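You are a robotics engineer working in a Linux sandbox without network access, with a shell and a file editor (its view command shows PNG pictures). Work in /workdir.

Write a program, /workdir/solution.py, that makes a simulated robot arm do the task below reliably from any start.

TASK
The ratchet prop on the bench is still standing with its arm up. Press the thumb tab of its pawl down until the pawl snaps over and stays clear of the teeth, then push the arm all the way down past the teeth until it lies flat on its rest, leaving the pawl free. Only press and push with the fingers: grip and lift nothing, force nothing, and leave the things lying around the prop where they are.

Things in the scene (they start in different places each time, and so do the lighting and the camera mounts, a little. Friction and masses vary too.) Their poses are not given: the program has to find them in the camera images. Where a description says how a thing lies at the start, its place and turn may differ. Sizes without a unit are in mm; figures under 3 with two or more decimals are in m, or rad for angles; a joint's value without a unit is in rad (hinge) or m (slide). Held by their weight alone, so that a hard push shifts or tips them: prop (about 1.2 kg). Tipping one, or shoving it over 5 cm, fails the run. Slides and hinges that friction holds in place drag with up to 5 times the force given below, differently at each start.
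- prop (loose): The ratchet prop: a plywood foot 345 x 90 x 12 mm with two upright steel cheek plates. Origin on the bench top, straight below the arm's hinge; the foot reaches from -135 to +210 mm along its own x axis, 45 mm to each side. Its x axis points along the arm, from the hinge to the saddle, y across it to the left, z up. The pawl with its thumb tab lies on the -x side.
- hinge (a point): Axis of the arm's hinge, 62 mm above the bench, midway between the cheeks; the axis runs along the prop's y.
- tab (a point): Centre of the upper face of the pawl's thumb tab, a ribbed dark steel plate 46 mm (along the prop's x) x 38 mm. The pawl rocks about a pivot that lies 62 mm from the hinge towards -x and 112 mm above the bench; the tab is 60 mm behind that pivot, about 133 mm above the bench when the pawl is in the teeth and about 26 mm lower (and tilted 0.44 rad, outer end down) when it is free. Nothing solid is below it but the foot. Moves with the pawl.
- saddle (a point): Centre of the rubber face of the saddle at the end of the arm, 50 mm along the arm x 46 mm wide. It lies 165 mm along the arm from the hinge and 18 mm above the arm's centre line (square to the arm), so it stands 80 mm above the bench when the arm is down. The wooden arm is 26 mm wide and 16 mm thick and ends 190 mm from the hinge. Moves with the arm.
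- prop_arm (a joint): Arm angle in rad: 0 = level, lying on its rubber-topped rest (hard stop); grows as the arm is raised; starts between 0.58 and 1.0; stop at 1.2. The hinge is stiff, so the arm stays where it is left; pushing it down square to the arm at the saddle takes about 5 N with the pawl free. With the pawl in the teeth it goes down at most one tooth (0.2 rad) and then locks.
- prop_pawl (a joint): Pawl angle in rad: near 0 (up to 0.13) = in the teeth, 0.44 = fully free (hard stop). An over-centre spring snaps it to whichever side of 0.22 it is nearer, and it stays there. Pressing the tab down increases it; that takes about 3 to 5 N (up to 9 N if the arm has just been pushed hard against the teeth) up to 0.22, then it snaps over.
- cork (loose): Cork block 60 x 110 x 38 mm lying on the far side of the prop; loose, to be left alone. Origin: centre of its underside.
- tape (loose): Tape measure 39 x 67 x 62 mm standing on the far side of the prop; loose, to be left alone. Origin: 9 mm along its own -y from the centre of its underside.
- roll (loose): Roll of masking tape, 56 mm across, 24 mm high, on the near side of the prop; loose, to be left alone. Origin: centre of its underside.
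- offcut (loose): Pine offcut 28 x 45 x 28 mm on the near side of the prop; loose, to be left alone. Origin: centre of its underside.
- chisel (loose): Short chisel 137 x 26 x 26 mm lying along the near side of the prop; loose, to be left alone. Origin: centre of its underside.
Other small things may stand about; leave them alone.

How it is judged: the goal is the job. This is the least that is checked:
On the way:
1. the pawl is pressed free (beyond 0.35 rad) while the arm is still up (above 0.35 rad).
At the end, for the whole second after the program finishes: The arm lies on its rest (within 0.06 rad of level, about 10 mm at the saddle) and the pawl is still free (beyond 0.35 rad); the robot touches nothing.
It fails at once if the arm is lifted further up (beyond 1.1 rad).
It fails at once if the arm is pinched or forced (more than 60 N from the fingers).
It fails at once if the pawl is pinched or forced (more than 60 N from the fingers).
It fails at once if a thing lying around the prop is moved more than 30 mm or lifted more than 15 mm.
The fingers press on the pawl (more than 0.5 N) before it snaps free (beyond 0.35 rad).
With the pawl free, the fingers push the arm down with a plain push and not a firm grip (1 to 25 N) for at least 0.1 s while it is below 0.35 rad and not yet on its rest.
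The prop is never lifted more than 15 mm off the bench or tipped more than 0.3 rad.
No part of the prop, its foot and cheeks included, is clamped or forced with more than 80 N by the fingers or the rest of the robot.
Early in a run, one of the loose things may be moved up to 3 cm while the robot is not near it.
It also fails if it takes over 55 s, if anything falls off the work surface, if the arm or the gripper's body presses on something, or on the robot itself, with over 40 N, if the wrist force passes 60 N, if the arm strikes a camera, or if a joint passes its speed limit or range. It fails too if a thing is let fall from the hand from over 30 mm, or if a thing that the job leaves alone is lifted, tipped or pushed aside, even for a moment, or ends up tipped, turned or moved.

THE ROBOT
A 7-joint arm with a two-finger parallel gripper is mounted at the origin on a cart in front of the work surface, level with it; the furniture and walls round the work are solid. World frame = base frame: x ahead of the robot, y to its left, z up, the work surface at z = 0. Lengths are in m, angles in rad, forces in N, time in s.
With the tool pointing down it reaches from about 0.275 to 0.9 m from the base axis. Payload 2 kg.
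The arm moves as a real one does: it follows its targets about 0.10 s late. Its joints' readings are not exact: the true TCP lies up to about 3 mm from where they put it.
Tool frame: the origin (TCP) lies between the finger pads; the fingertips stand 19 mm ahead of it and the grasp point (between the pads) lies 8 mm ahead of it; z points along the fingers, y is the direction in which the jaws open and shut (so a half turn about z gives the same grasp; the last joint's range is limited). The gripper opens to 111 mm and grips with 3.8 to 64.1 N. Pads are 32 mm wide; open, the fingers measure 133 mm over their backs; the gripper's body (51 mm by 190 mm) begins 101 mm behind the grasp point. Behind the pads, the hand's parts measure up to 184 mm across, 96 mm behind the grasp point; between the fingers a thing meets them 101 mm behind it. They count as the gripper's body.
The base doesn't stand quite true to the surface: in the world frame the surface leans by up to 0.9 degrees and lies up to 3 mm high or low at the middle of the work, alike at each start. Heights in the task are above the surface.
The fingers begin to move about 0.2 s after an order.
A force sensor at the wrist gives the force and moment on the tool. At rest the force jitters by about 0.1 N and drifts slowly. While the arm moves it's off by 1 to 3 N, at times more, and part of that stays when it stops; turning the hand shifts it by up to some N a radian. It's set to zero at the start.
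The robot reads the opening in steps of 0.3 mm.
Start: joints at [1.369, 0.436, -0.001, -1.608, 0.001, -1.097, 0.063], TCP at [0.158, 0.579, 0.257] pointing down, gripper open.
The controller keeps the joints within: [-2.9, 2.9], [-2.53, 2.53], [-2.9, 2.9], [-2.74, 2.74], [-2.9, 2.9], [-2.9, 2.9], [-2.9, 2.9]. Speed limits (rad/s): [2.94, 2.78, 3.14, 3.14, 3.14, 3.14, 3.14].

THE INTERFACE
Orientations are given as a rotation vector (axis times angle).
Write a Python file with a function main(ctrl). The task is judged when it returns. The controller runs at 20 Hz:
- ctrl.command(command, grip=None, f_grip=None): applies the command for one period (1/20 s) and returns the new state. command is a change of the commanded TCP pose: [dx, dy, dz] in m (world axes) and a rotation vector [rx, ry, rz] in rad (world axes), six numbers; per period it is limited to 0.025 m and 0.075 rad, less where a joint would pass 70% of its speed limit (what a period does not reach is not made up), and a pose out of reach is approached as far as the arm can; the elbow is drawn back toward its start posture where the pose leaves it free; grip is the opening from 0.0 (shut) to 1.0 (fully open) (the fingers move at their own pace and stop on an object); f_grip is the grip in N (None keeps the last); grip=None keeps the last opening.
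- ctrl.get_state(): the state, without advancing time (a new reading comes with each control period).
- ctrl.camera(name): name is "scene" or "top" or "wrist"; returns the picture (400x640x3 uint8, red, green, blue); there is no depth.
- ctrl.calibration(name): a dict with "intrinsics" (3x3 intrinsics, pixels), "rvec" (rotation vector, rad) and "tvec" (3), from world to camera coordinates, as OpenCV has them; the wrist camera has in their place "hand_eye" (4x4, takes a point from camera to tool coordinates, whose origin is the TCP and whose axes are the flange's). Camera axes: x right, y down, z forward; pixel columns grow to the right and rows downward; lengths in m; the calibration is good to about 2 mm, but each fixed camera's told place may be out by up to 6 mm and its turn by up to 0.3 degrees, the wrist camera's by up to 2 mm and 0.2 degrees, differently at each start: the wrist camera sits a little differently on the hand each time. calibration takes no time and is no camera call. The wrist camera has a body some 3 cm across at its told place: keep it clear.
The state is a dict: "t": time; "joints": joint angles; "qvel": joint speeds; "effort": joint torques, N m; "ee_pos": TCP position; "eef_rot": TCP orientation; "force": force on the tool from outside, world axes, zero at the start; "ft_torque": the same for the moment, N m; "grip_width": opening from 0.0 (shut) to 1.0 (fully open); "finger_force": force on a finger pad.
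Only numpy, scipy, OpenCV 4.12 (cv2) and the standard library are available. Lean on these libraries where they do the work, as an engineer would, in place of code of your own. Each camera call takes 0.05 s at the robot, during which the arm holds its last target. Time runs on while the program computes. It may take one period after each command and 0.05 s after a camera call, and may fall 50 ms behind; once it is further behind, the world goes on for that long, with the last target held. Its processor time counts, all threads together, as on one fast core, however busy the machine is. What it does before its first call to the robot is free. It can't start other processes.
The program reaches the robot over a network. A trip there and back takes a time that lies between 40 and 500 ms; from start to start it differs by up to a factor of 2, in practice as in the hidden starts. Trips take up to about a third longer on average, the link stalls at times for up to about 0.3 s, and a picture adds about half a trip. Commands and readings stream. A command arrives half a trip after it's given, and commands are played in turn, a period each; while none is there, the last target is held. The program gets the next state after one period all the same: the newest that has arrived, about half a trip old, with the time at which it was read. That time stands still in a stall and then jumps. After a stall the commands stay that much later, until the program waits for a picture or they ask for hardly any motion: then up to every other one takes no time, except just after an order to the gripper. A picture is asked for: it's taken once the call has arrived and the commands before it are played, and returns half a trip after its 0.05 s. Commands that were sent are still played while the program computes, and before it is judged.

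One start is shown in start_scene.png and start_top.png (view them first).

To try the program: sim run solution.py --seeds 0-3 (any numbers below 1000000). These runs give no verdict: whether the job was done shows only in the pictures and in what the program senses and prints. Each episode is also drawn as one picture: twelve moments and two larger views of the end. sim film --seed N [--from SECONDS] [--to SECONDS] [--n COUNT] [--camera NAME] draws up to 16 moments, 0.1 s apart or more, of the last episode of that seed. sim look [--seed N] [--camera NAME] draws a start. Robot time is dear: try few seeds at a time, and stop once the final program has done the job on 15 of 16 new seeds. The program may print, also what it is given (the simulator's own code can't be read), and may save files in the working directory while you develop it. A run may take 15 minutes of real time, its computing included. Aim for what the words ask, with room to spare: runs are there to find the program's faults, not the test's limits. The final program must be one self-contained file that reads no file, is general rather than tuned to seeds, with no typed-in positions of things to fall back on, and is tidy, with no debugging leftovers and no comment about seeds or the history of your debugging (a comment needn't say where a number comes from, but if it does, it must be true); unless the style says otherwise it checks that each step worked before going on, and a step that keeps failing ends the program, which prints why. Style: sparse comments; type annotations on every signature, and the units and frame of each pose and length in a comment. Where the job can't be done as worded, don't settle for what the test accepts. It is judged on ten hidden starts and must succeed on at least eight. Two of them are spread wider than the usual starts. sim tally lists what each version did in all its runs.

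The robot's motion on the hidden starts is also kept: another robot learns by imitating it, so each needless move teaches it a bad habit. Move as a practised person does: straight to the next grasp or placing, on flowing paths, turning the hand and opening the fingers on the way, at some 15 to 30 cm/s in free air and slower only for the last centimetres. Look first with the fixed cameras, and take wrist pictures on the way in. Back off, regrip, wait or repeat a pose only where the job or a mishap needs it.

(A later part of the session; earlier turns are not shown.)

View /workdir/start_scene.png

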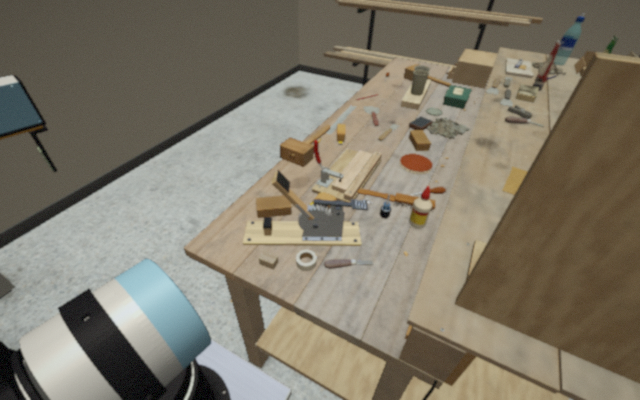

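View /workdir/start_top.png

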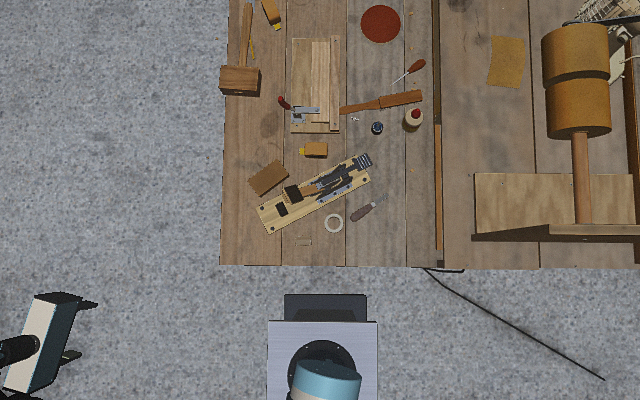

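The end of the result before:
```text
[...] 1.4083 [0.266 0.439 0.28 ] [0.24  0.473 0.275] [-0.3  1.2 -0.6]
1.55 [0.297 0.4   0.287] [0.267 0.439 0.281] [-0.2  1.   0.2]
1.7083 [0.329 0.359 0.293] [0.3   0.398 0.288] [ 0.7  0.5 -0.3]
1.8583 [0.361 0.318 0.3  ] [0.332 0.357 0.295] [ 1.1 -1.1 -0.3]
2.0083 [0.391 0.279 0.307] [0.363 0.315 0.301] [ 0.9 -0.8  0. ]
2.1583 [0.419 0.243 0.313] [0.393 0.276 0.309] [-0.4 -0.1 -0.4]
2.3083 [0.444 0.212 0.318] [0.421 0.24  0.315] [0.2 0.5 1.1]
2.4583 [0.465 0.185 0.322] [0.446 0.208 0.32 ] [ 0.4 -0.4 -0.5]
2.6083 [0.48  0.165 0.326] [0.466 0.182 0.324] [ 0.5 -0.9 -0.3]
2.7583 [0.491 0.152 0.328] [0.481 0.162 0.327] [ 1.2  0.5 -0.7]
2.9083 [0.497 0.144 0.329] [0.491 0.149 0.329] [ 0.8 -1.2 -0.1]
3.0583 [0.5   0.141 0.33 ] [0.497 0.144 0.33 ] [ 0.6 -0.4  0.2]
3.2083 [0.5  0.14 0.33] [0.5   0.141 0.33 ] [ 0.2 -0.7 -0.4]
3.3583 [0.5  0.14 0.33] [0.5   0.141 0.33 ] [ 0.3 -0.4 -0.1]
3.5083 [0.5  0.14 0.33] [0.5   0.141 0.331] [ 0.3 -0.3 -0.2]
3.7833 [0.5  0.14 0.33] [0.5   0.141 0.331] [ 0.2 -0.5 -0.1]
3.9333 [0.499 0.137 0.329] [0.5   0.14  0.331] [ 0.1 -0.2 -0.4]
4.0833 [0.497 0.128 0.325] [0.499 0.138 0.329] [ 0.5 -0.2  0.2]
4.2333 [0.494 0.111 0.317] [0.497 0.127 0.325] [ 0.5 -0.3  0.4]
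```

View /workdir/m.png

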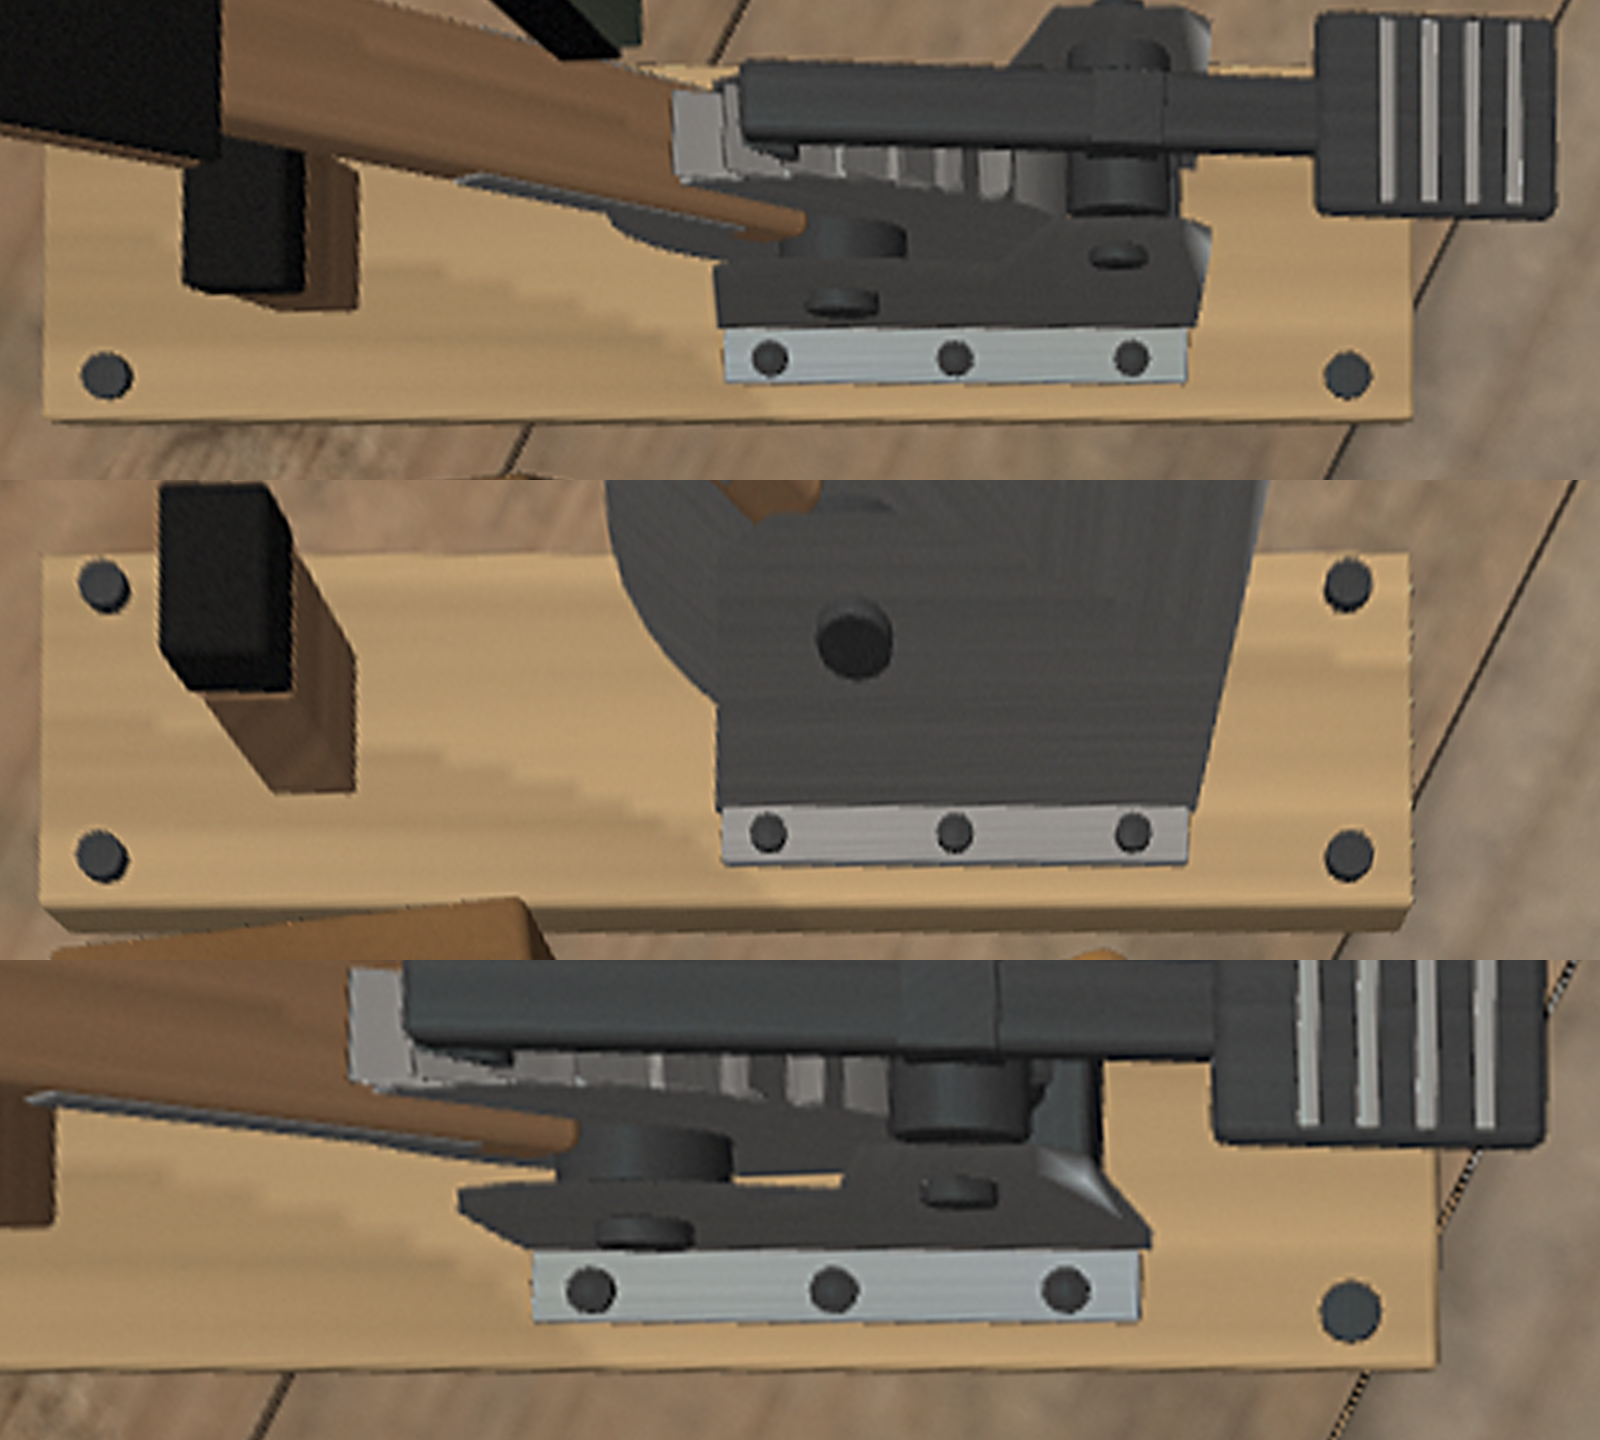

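```bash
cd /workdir; cat > solution.py <<'E'
"""Free the pawl of the ratchet prop, then push its arm down onto the rest.

Units are m, rad, N and s. "World" is the robot's base frame. The prop frame has its origin on
the bench below the hinge, x along the arm and z up. A prop pose is the vector
(x, y, z, yaw, arm angle, pawl angle), with the origin's place and the yaw in the world frame.
"""
from collections.abc import Callable
from typing import Any, NamedTuple

import cv2
import numpy as np
from scipy.optimize import minimize
from scipy.spatial.transform import Rotation

X, Y, Z, YAW, ARM, PAWL = range(6)
FOOT_PART, ARM_PART, PAWL_PART = range(3)
PIVOTS = np.array([[0, 0, 0], [0, 0, 0.062], [-0.062, 0, 0.112]])  # m, prop frame, by part
SADDLE_RISE = 0.018  # m, rubber face above the arm's centre line
TAB_RISE = 0.021  # m, tab face above the pawl's pivot, in the pawl's frame
ARM_LENGTH = 0.190  # m
PAWL_FREE = 0.35  # rad

PERIOD = 0.05  # s
TIP_AHEAD = 0.019  # m, fingertips along tool z
TIP_HALF = 0.008  # m, half the thickness of the shut fingertips along tool y
UP = np.array([0.0, 0.0, 1.0])
FREE_SPEED = 0.28  # m/s
ACCELERATION = 0.6  # m/s^2
TURN_SPEED = 1.0  # rad/s
ATTEMPTS = 3


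class Failure(Exception):
    """A step cannot be completed."""


# ---------------------------------------------------------------- prop model

class Edges(NamedTuple):
    """Points on the prop's dark-to-light edges, in m, each relative to the pivot of its part."""
    point: np.ndarray
    normal: np.ndarray  # unit vector toward the light side
    dark: np.ndarray  # how far the dark side can be relied on
    light: np.ndarray  # how far the light side can be relied on
    part: np.ndarray

    def pick(self, which: np.ndarray | slice) -> "Edges":
        return Edges(*(field[which] for field in self))


def build_model() -> Edges:
    """Arguments of the helpers are in mm, in the frame of the part."""
    rows = []

    def line(part: int, start: tuple, end: tuple, normal: tuple, count: int,
             dark: float, light: float) -> None:
        for point in np.linspace(start, end, 2 * count + 1)[1::2]:
            rows.append([*point, *normal, 0, dark, light, part])

    def plate(part: int, x0: float, x1: float, half: float, z: float, count: int,
              dark: float, light: float) -> None:
        for x, sign in ((x0, -1), (x1, 1)):
            line(part, (x, -half, z), (x, half, z), (sign, 0), count, dark, light)
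            line(part, (x0, sign * half, z), (x1, sign * half, z), (0, sign), count, dark, light)

    def screw(x: float, y: float, z: float, radius: float, count: int, light: float) -> None:
        for angle in np.arange(count) * 2 * np.pi / count:
            c, s = np.cos(angle), np.sin(angle)
            rows.append([x + radius * c, y + radius * s, z, c, s, 0, radius, light, FOOT_PART])

    for side in (-1, 1):
        for x in (192, -118):
            screw(x, 34 * side, 14, 6, 8, 5)
        for x in (26, -20, -64):
            screw(x, 29.6 * side, 17, 4.5, 4, 2.5)
        line(FOOT_PART, (-77, 22 * side, 15), (38, 22 * side, 15), (0, side), 10, 12, 16)
        line(FOOT_PART, (-135, 45 * side, 12), (210, 45 * side, 12), (0, -side), 14, 10, 6)
    line(FOOT_PART, (210, -45, 12), (210, 45, 12), (-1, 0), 4, 10, 8)
    line(FOOT_PART, (-135, -45, 12), (-135, 45, 12), (1, 0), 4, 10, 8)
    plate(FOOT_PART, 128, 152, 20, 54, 3, 10, 10)
    plate(ARM_PART, 140, 190, 23, 1000 * SADDLE_RISE, 7, 15, 15)
    plate(PAWL_PART, -83, -37, 19, 1000 * TAB_RISE, 5, 4, 12)
    for x in (-50, -58, -66, -74):
        for sign in (-1, 1):
            edge = x + 1.3 * sign
            line(PAWL_PART, (edge, -15, 22), (edge, 15, 22), (-sign, 0), 3, 2.7, 1.3)
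    table = np.array(rows)
    return Edges(table[:, :3] / 1000, table[:, 3:6], table[:, 6] / 1000, table[:, 7] / 1000,
                 table[:, 8].astype(int))


MODEL = build_model()


def place(points: np.ndarray, parts: np.ndarray, poses: np.ndarray) -> np.ndarray:
    """Points (n, 3) of the given parts as world points (3, m, n) for prop poses (m, 6)."""
    poses, points = poses.astype(np.float32), points.astype(np.float32)
    pivots = PIVOTS[parts].astype(np.float32)
    pitch = np.c_[np.zeros(len(poses), np.float32), poses[:, ARM], poses[:, PAWL]]
    c, s = np.cos(pitch)[:, parts], np.sin(pitch)[:, parts]
    x = pivots[:, 0] + points[:, 0] * c - points[:, 2] * s
    z = pivots[:, 2] + points[:, 0] * s + points[:, 2] * c
    c, s = np.cos(poses[:, [YAW]]), np.sin(poses[:, [YAW]])
    return np.array([poses[:, [X]] + c * x - s * points[:, 1],
                     poses[:, [Y]] + s * x + c * points[:, 1], poses[:, [Z]] + z])


def on_part(pose: np.ndarray, part: int, x: float, z: float) -> np.ndarray:
    """World place (m) of the point (x, 0, z), given in m from the part's pivot in its frame."""
    return place(np.array([[x, 0, z]]), np.array([part]), pose[None])[:, 0, 0].astype(float)


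def along(pose: np.ndarray) -> np.ndarray:
    """The prop's x axis in the world frame."""
    return np.array([np.cos(pose[YAW]), np.sin(pose[YAW]), 0.0])


def altered(pose: np.ndarray, index: int, value: float) -> np.ndarray:
    result = pose.copy()
    result[index] = value
    return result


# ---------------------------------------------------------------- vision

class View:
    """A picture with its projection from world points (m) to pixels."""

    def __init__(self, image: np.ndarray, projection: np.ndarray,
                 hidden: np.ndarray | None = None) -> None:
        self.projection = projection.astype(np.float32)
        # Wood is bright in the red channel, steel and rubber are dark.
        self.level = np.log(cv2.GaussianBlur(image[..., 0].astype(np.float32), (0, 0), 0.7) + 20)
        if hidden is not None:
            self.level[hidden] = np.nan

    def sample(self, world: np.ndarray) -> np.ndarray:
        """Log brightness at world points (3, m, n); NaN where they are out of sight."""
        u, v, w = (row[0] * world[0] + row[1] * world[1] + row[2] * world[2] + row[3]
                   for row in self.projection)
        return cv2.remap(self.level, u / w, v / w, cv2.INTER_LINEAR,
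                         borderMode=cv2.BORDER_CONSTANT, borderValue=np.nan)

    def contrast(self, poses: np.ndarray, edges: Edges, gap: float) -> np.ndarray:
        """Per pose and edge, -1 to 1: is it dark and light up to `gap` (m) to either side?"""
        dark = edges.point - edges.normal * np.minimum(edges.dark, gap)[:, None]
        light = edges.point + edges.normal * np.minimum(edges.light, gap)[:, None]
        step = (self.sample(place(light, edges.part, poses))
                - self.sample(place(dark, edges.part, poses)))
        return np.nan_to_num(np.tanh(step / 0.5))

    def score(self, poses: np.ndarray, edges: Edges, gap: float) -> np.ndarray:
        batches = np.array_split(poses, len(poses) // 500 + 1)
        return np.concatenate([self.contrast(b, edges, gap).mean(axis=1) for b in batches])

    def match(self, pose: np.ndarray, part: int, gap: float) -> float:
        return float(self.score(pose[None], MODEL.pick(MODEL.part == part), gap)[0])


def grid(pose: np.ndarray, offsets: dict[int, np.ndarray]) -> np.ndarray:
    """All poses that differ from `pose` by the given offsets of its entries."""
    mesh = np.meshgrid(*offsets.values())
    poses = np.tile(pose, (mesh[0].size, 1))
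    poses[:, list(offsets)] += np.column_stack([axis.ravel() for axis in mesh])
    return poses


def best(view: View, poses: np.ndarray, edges: Edges, gap: float) -> np.ndarray:
    return poses[np.argmax(view.score(poses, edges, gap))]


def scan_joints(view: View, pose: np.ndarray, gap: float) -> np.ndarray:
    for index, part, angles in ((ARM, ARM_PART, np.arange(-0.04, 1.2, 0.004)),
                                (PAWL, PAWL_PART, np.arange(-0.04, 0.52, 0.005))):
        poses = grid(altered(pose, index, 0.0), {index: angles})
        pose = best(view, poses, MODEL.pick(MODEL.part == part), gap)
    return pose


def polish(view: View, pose: np.ndarray, free: list[int], gap: float) -> np.ndarray:
    """Local fit of the pose entries listed in `free`."""
    steps = gap * np.diag([1.0, 1.0, 2.0, 6.0, 6.0, 15.0])[free]
    result = minimize(lambda v: -view.contrast((pose + v @ steps)[None], MODEL, gap).mean(),
                      np.zeros(len(free)), method="Nelder-Mead",
                      options={"initial_simplex": np.eye(len(free) + 1, len(free), -1),
                               "xatol": 0.1, "fatol": 1e-3, "maxfev": 250})
    return pose + result.x @ steps


def search_bench(view: View) -> np.ndarray:
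    """Prop pose from the top camera, searched over the reachable bench and every yaw."""
    places = grid(np.array([0, 0, 0, 0, 0.8, 0.06]),
                  {X: np.arange(0.3, 0.85, 0.01), Y: np.arange(-0.45, 0.45, 0.01)})
    # Only places where the steel above the hinge would look dark are worth turning.
    steel = view.sample(place(np.array([[0, 0, 0.1]]), np.array([FOOT_PART]), places))[:, 0]
    places = places[steel < np.nanpercentile(steel, 12)]
    turns = grid(np.zeros(6), {YAW: np.arange(-np.pi, np.pi, 0.09)})
    poses = (places[:, None] + turns).reshape(-1, 6)
    scores = view.score(poses, MODEL.pick(slice(None, None, 4)), 0.012)
    poses = poses[np.argsort(-scores)[:1500]]
    scores = view.score(poses, MODEL, 0.010)
    nearby = {X: np.linspace(-0.009, 0.009, 7), Y: np.linspace(-0.009, 0.009, 7),
              YAW: np.linspace(-0.06, 0.06, 5)}
    candidates = []
    for _ in range(5):
        pose = poses[np.argmax(scores)]
        scores[np.linalg.norm((poses - pose) * [1, 1, 0, 0.15, 0, 0], axis=1) < 0.02] = -1
        pose = best(view, grid(scan_joints(view, pose, 0.010), nearby), MODEL, 0.005)
        candidates.append(altered(scan_joints(view, pose, 0.005), PAWL, 0.06))
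    return polish(view, best(view, np.array(candidates), MODEL, 0.004), [X, Y, YAW, ARM], 0.004)


def track(view: View, guess: np.ndarray, reach: float) -> np.ndarray:
    """Prop pose from a wrist picture, up to `reach` (m) from the guessed pose."""
    shifts = np.arange(-reach, reach + 1e-6, 0.005)
    poses = grid(guess, {X: shifts, Y: shifts, YAW: 5 * shifts})
    scores = view.score(poses, MODEL.pick(slice(None, None, 3)), 0.008)
    pose = best(view, poses[np.argsort(-scores)[:300]], MODEL, 0.006)
    shifts = np.linspace(-0.004, 0.004, 5)
    poses = grid(scan_joints(view, pose, 0.004),
                 {X: shifts, Y: shifts, YAW: 7 * shifts, Z: np.array([-0.005, 0, 0.005])})
    pose = best(view, poses, MODEL.pick(MODEL.part != PAWL_PART), 0.003)
    for gap in (0.0025, 0.0012):
        pose = polish(view, scan_joints(view, pose, gap), list(range(6)), gap)
    return pose


def top_view(image: np.ndarray, calibration: dict) -> View:
    rotation = Rotation.from_rotvec(calibration["rvec"]).as_matrix()
    return View(image, calibration["intrinsics"] @ np.c_[rotation, calibration["tvec"]])


def wrist_view(image: np.ndarray, calibration: dict, state: dict) -> View:
    from_tool = calibration["intrinsics"] @ np.linalg.inv(calibration["hand_eye"])[:3]
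    tool = np.eye(4)
    tool[:3] = np.c_[Rotation.from_rotvec(state["eef_rot"]).as_matrix(), state["ee_pos"]]
    # Outline of the shut fingers and the hand, with a margin: (y, z) in m, tool frame.
    half = [(0.010, 0.022), (0.014, -0.075), (0.12, -0.075), (0.12, -0.14)]
    outline = np.array([(0.018, y, z, 1) for y, z in half + [(-y, z) for y, z in half[::-1]]])
    pixels = cv2.convertPointsFromHomogeneous(outline @ from_tool.T)
    hidden = cv2.fillPoly(np.zeros(image.shape[:2], np.uint8), [pixels.astype(np.int32)], 1)
    return View(image, from_tool @ np.linalg.inv(tool), hidden > 0)
E
cat > viz.py <<'E'
import numpy as np,cv2,solution as S
def overlay(im,v,pose,k=2,crop=None):
    o=cv2.resize(np.ascontiguousarray(im[...,::-1]),None,fx=k,fy=k,interpolation=cv2.INTER_CUBIC)
    w=S.place(S.MODEL.point,S.MODEL.part,pose[None])[:,0]
    h=v.projection@np.r_[w,np.ones((1,w.shape[1]))];uv=(h[:2]/h[2]).T
    o[cv2.resize(np.isnan(v.level).astype(np.uint8),None,fx=k,fy=k,interpolation=0)>0,0]=120
    for p,a in zip(uv,S.MODEL.part): cv2.circle(o,tuple(np.round(((p+.5)*k-.5)*8).astype(int).tolist()),8,[(0,255,0),(0,0,255),(255,0,255)][a],-1,shift=3)
    if crop: o=o[crop[0]*k:crop[1]*k,crop[2]*k:crop[3]*k]
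    return o
def tile(L,n):
    L=L+[L[0]*0]*(-len(L)%n); return np.vstack([np.hstack(L[i:i+n]) for i in range(0,len(L),n)])
E
cat > t1.py <<'E'
import pickle,time,numpy as np,cv2,solution as S,sys
from viz import *
np.set_printoptions(precision=4,suppress=True,linewidth=160)
D,L=pickle.load(open('d/a.pkl','rb'))
O=[]
for i in range(7,19):
    im=cv2.imread(f'pics/look_{i}.png')[...,::-1]; v=S.top_view(im,D[0][2]);t=time.process_time();p=S.search_bench(v)
    print(i,p,[round(v.match(p,k,.004),2) for k in range(3)],round(time.process_time()-t,2));O.append(overlay(im,v,p,3,(140,270,220,410)))
cv2.imwrite('m.png',tile(O,3))
g=S.search_bench(S.top_view(D[0][1],D[0][2]));print(g);O=[]
for d in D[2:8]:
    v=S.wrist_view(*d[1:]);t=time.process_time();p=S.track(v,g,.045)
    print(p,[round(v.match(p,k,.0015),2) for k in range(3)],round(time.process_time()-t,2));O.append(overlay(d[1],v,p))
cv2.imwrite('m2.png',tile([O[i] for i in (0,1,3,5)],2))
E
python3 t1.py
```

View /workdir/m.png

View /workdir/m2.png

```text
7 [0.496  0.0643 0.     1.1037 0.9043 0.06  ] [0.6, 0.97, 0.64] 0.16
8 [ 0.5514 -0.0271  0.      1.8416  0.709   0.06  ] [0.53, 0.87, 0.53] 0.13
9 [ 0.5099 -0.0136  0.      1.3365  0.8471  0.06  ] [0.48, 0.9, 0.46] 0.16
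10 [0.5464 0.074  0.     1.5998 0.6499 0.06  ] [0.35, 0.85, 0.47] 0.17
11 [ 0.5192 -0.0494  0.      1.9407  0.7544  0.06  ] [0.59, 0.99, 0.63] 0.16
12 [0.5528 0.077  0.     1.7924 0.8005 0.06  ] [0.49, 0.89, 0.17] 0.17
13 [0.54   0.0189 0.     1.3302 1.0068 0.06  ] [0.41, 0.83, 0.37] 0.13
14 [0.5237 0.1141 0.     1.049  0.7321 0.06  ] [0.46, 0.99, 0.44] 0.12
15 [0.5016 0.1053 0.     1.6461 0.9741 0.06  ] [0.54, 0.99, 0.64] 0.15
16 [0.5174 0.0078 0.     1.6555 0.9238 0.06  ] [0.45, 0.98, 0.5] 0.14
17 [ 0.5282 -0.0059  0.      1.9238  0.8738  0.06  ] [0.46, 0.9, 0.41] 0.12
18 [ 0.4648 -0.0561  0.      1.3197  0.66    0.06  ] [0.54, 0.94, 0.62] 0.12
[0.4959 0.0643 0.     1.1033 0.9015 0.06  ]
[ 0.4871  0.0667 -0.0029  1.1014  0.8877  0.1258] [0.52, 0.95, 0.66] 0.07
[ 0.4893  0.0681 -0.0021  1.102   0.8929  0.0944] [0.32, 0.88, 0.83] 0.07
[ 0.4896  0.0677 -0.0052  1.1005  1.1794  0.085 ] [0.32, -0.0, 0.83] 0.06
[ 0.4895  0.066  -0.0026  1.0998  0.8995  0.1109] [0.35, 0.99, 0.79] 0.08
[0.4909 0.0676 0.001  1.1051 0.1864 0.4011] [0.53, 0.08, 0.13] 0.05
[ 0.4894  0.0681 -0.0043  1.1023 -0.0244  0.1033] [0.23, 0.0, 0.57] 0.08
```

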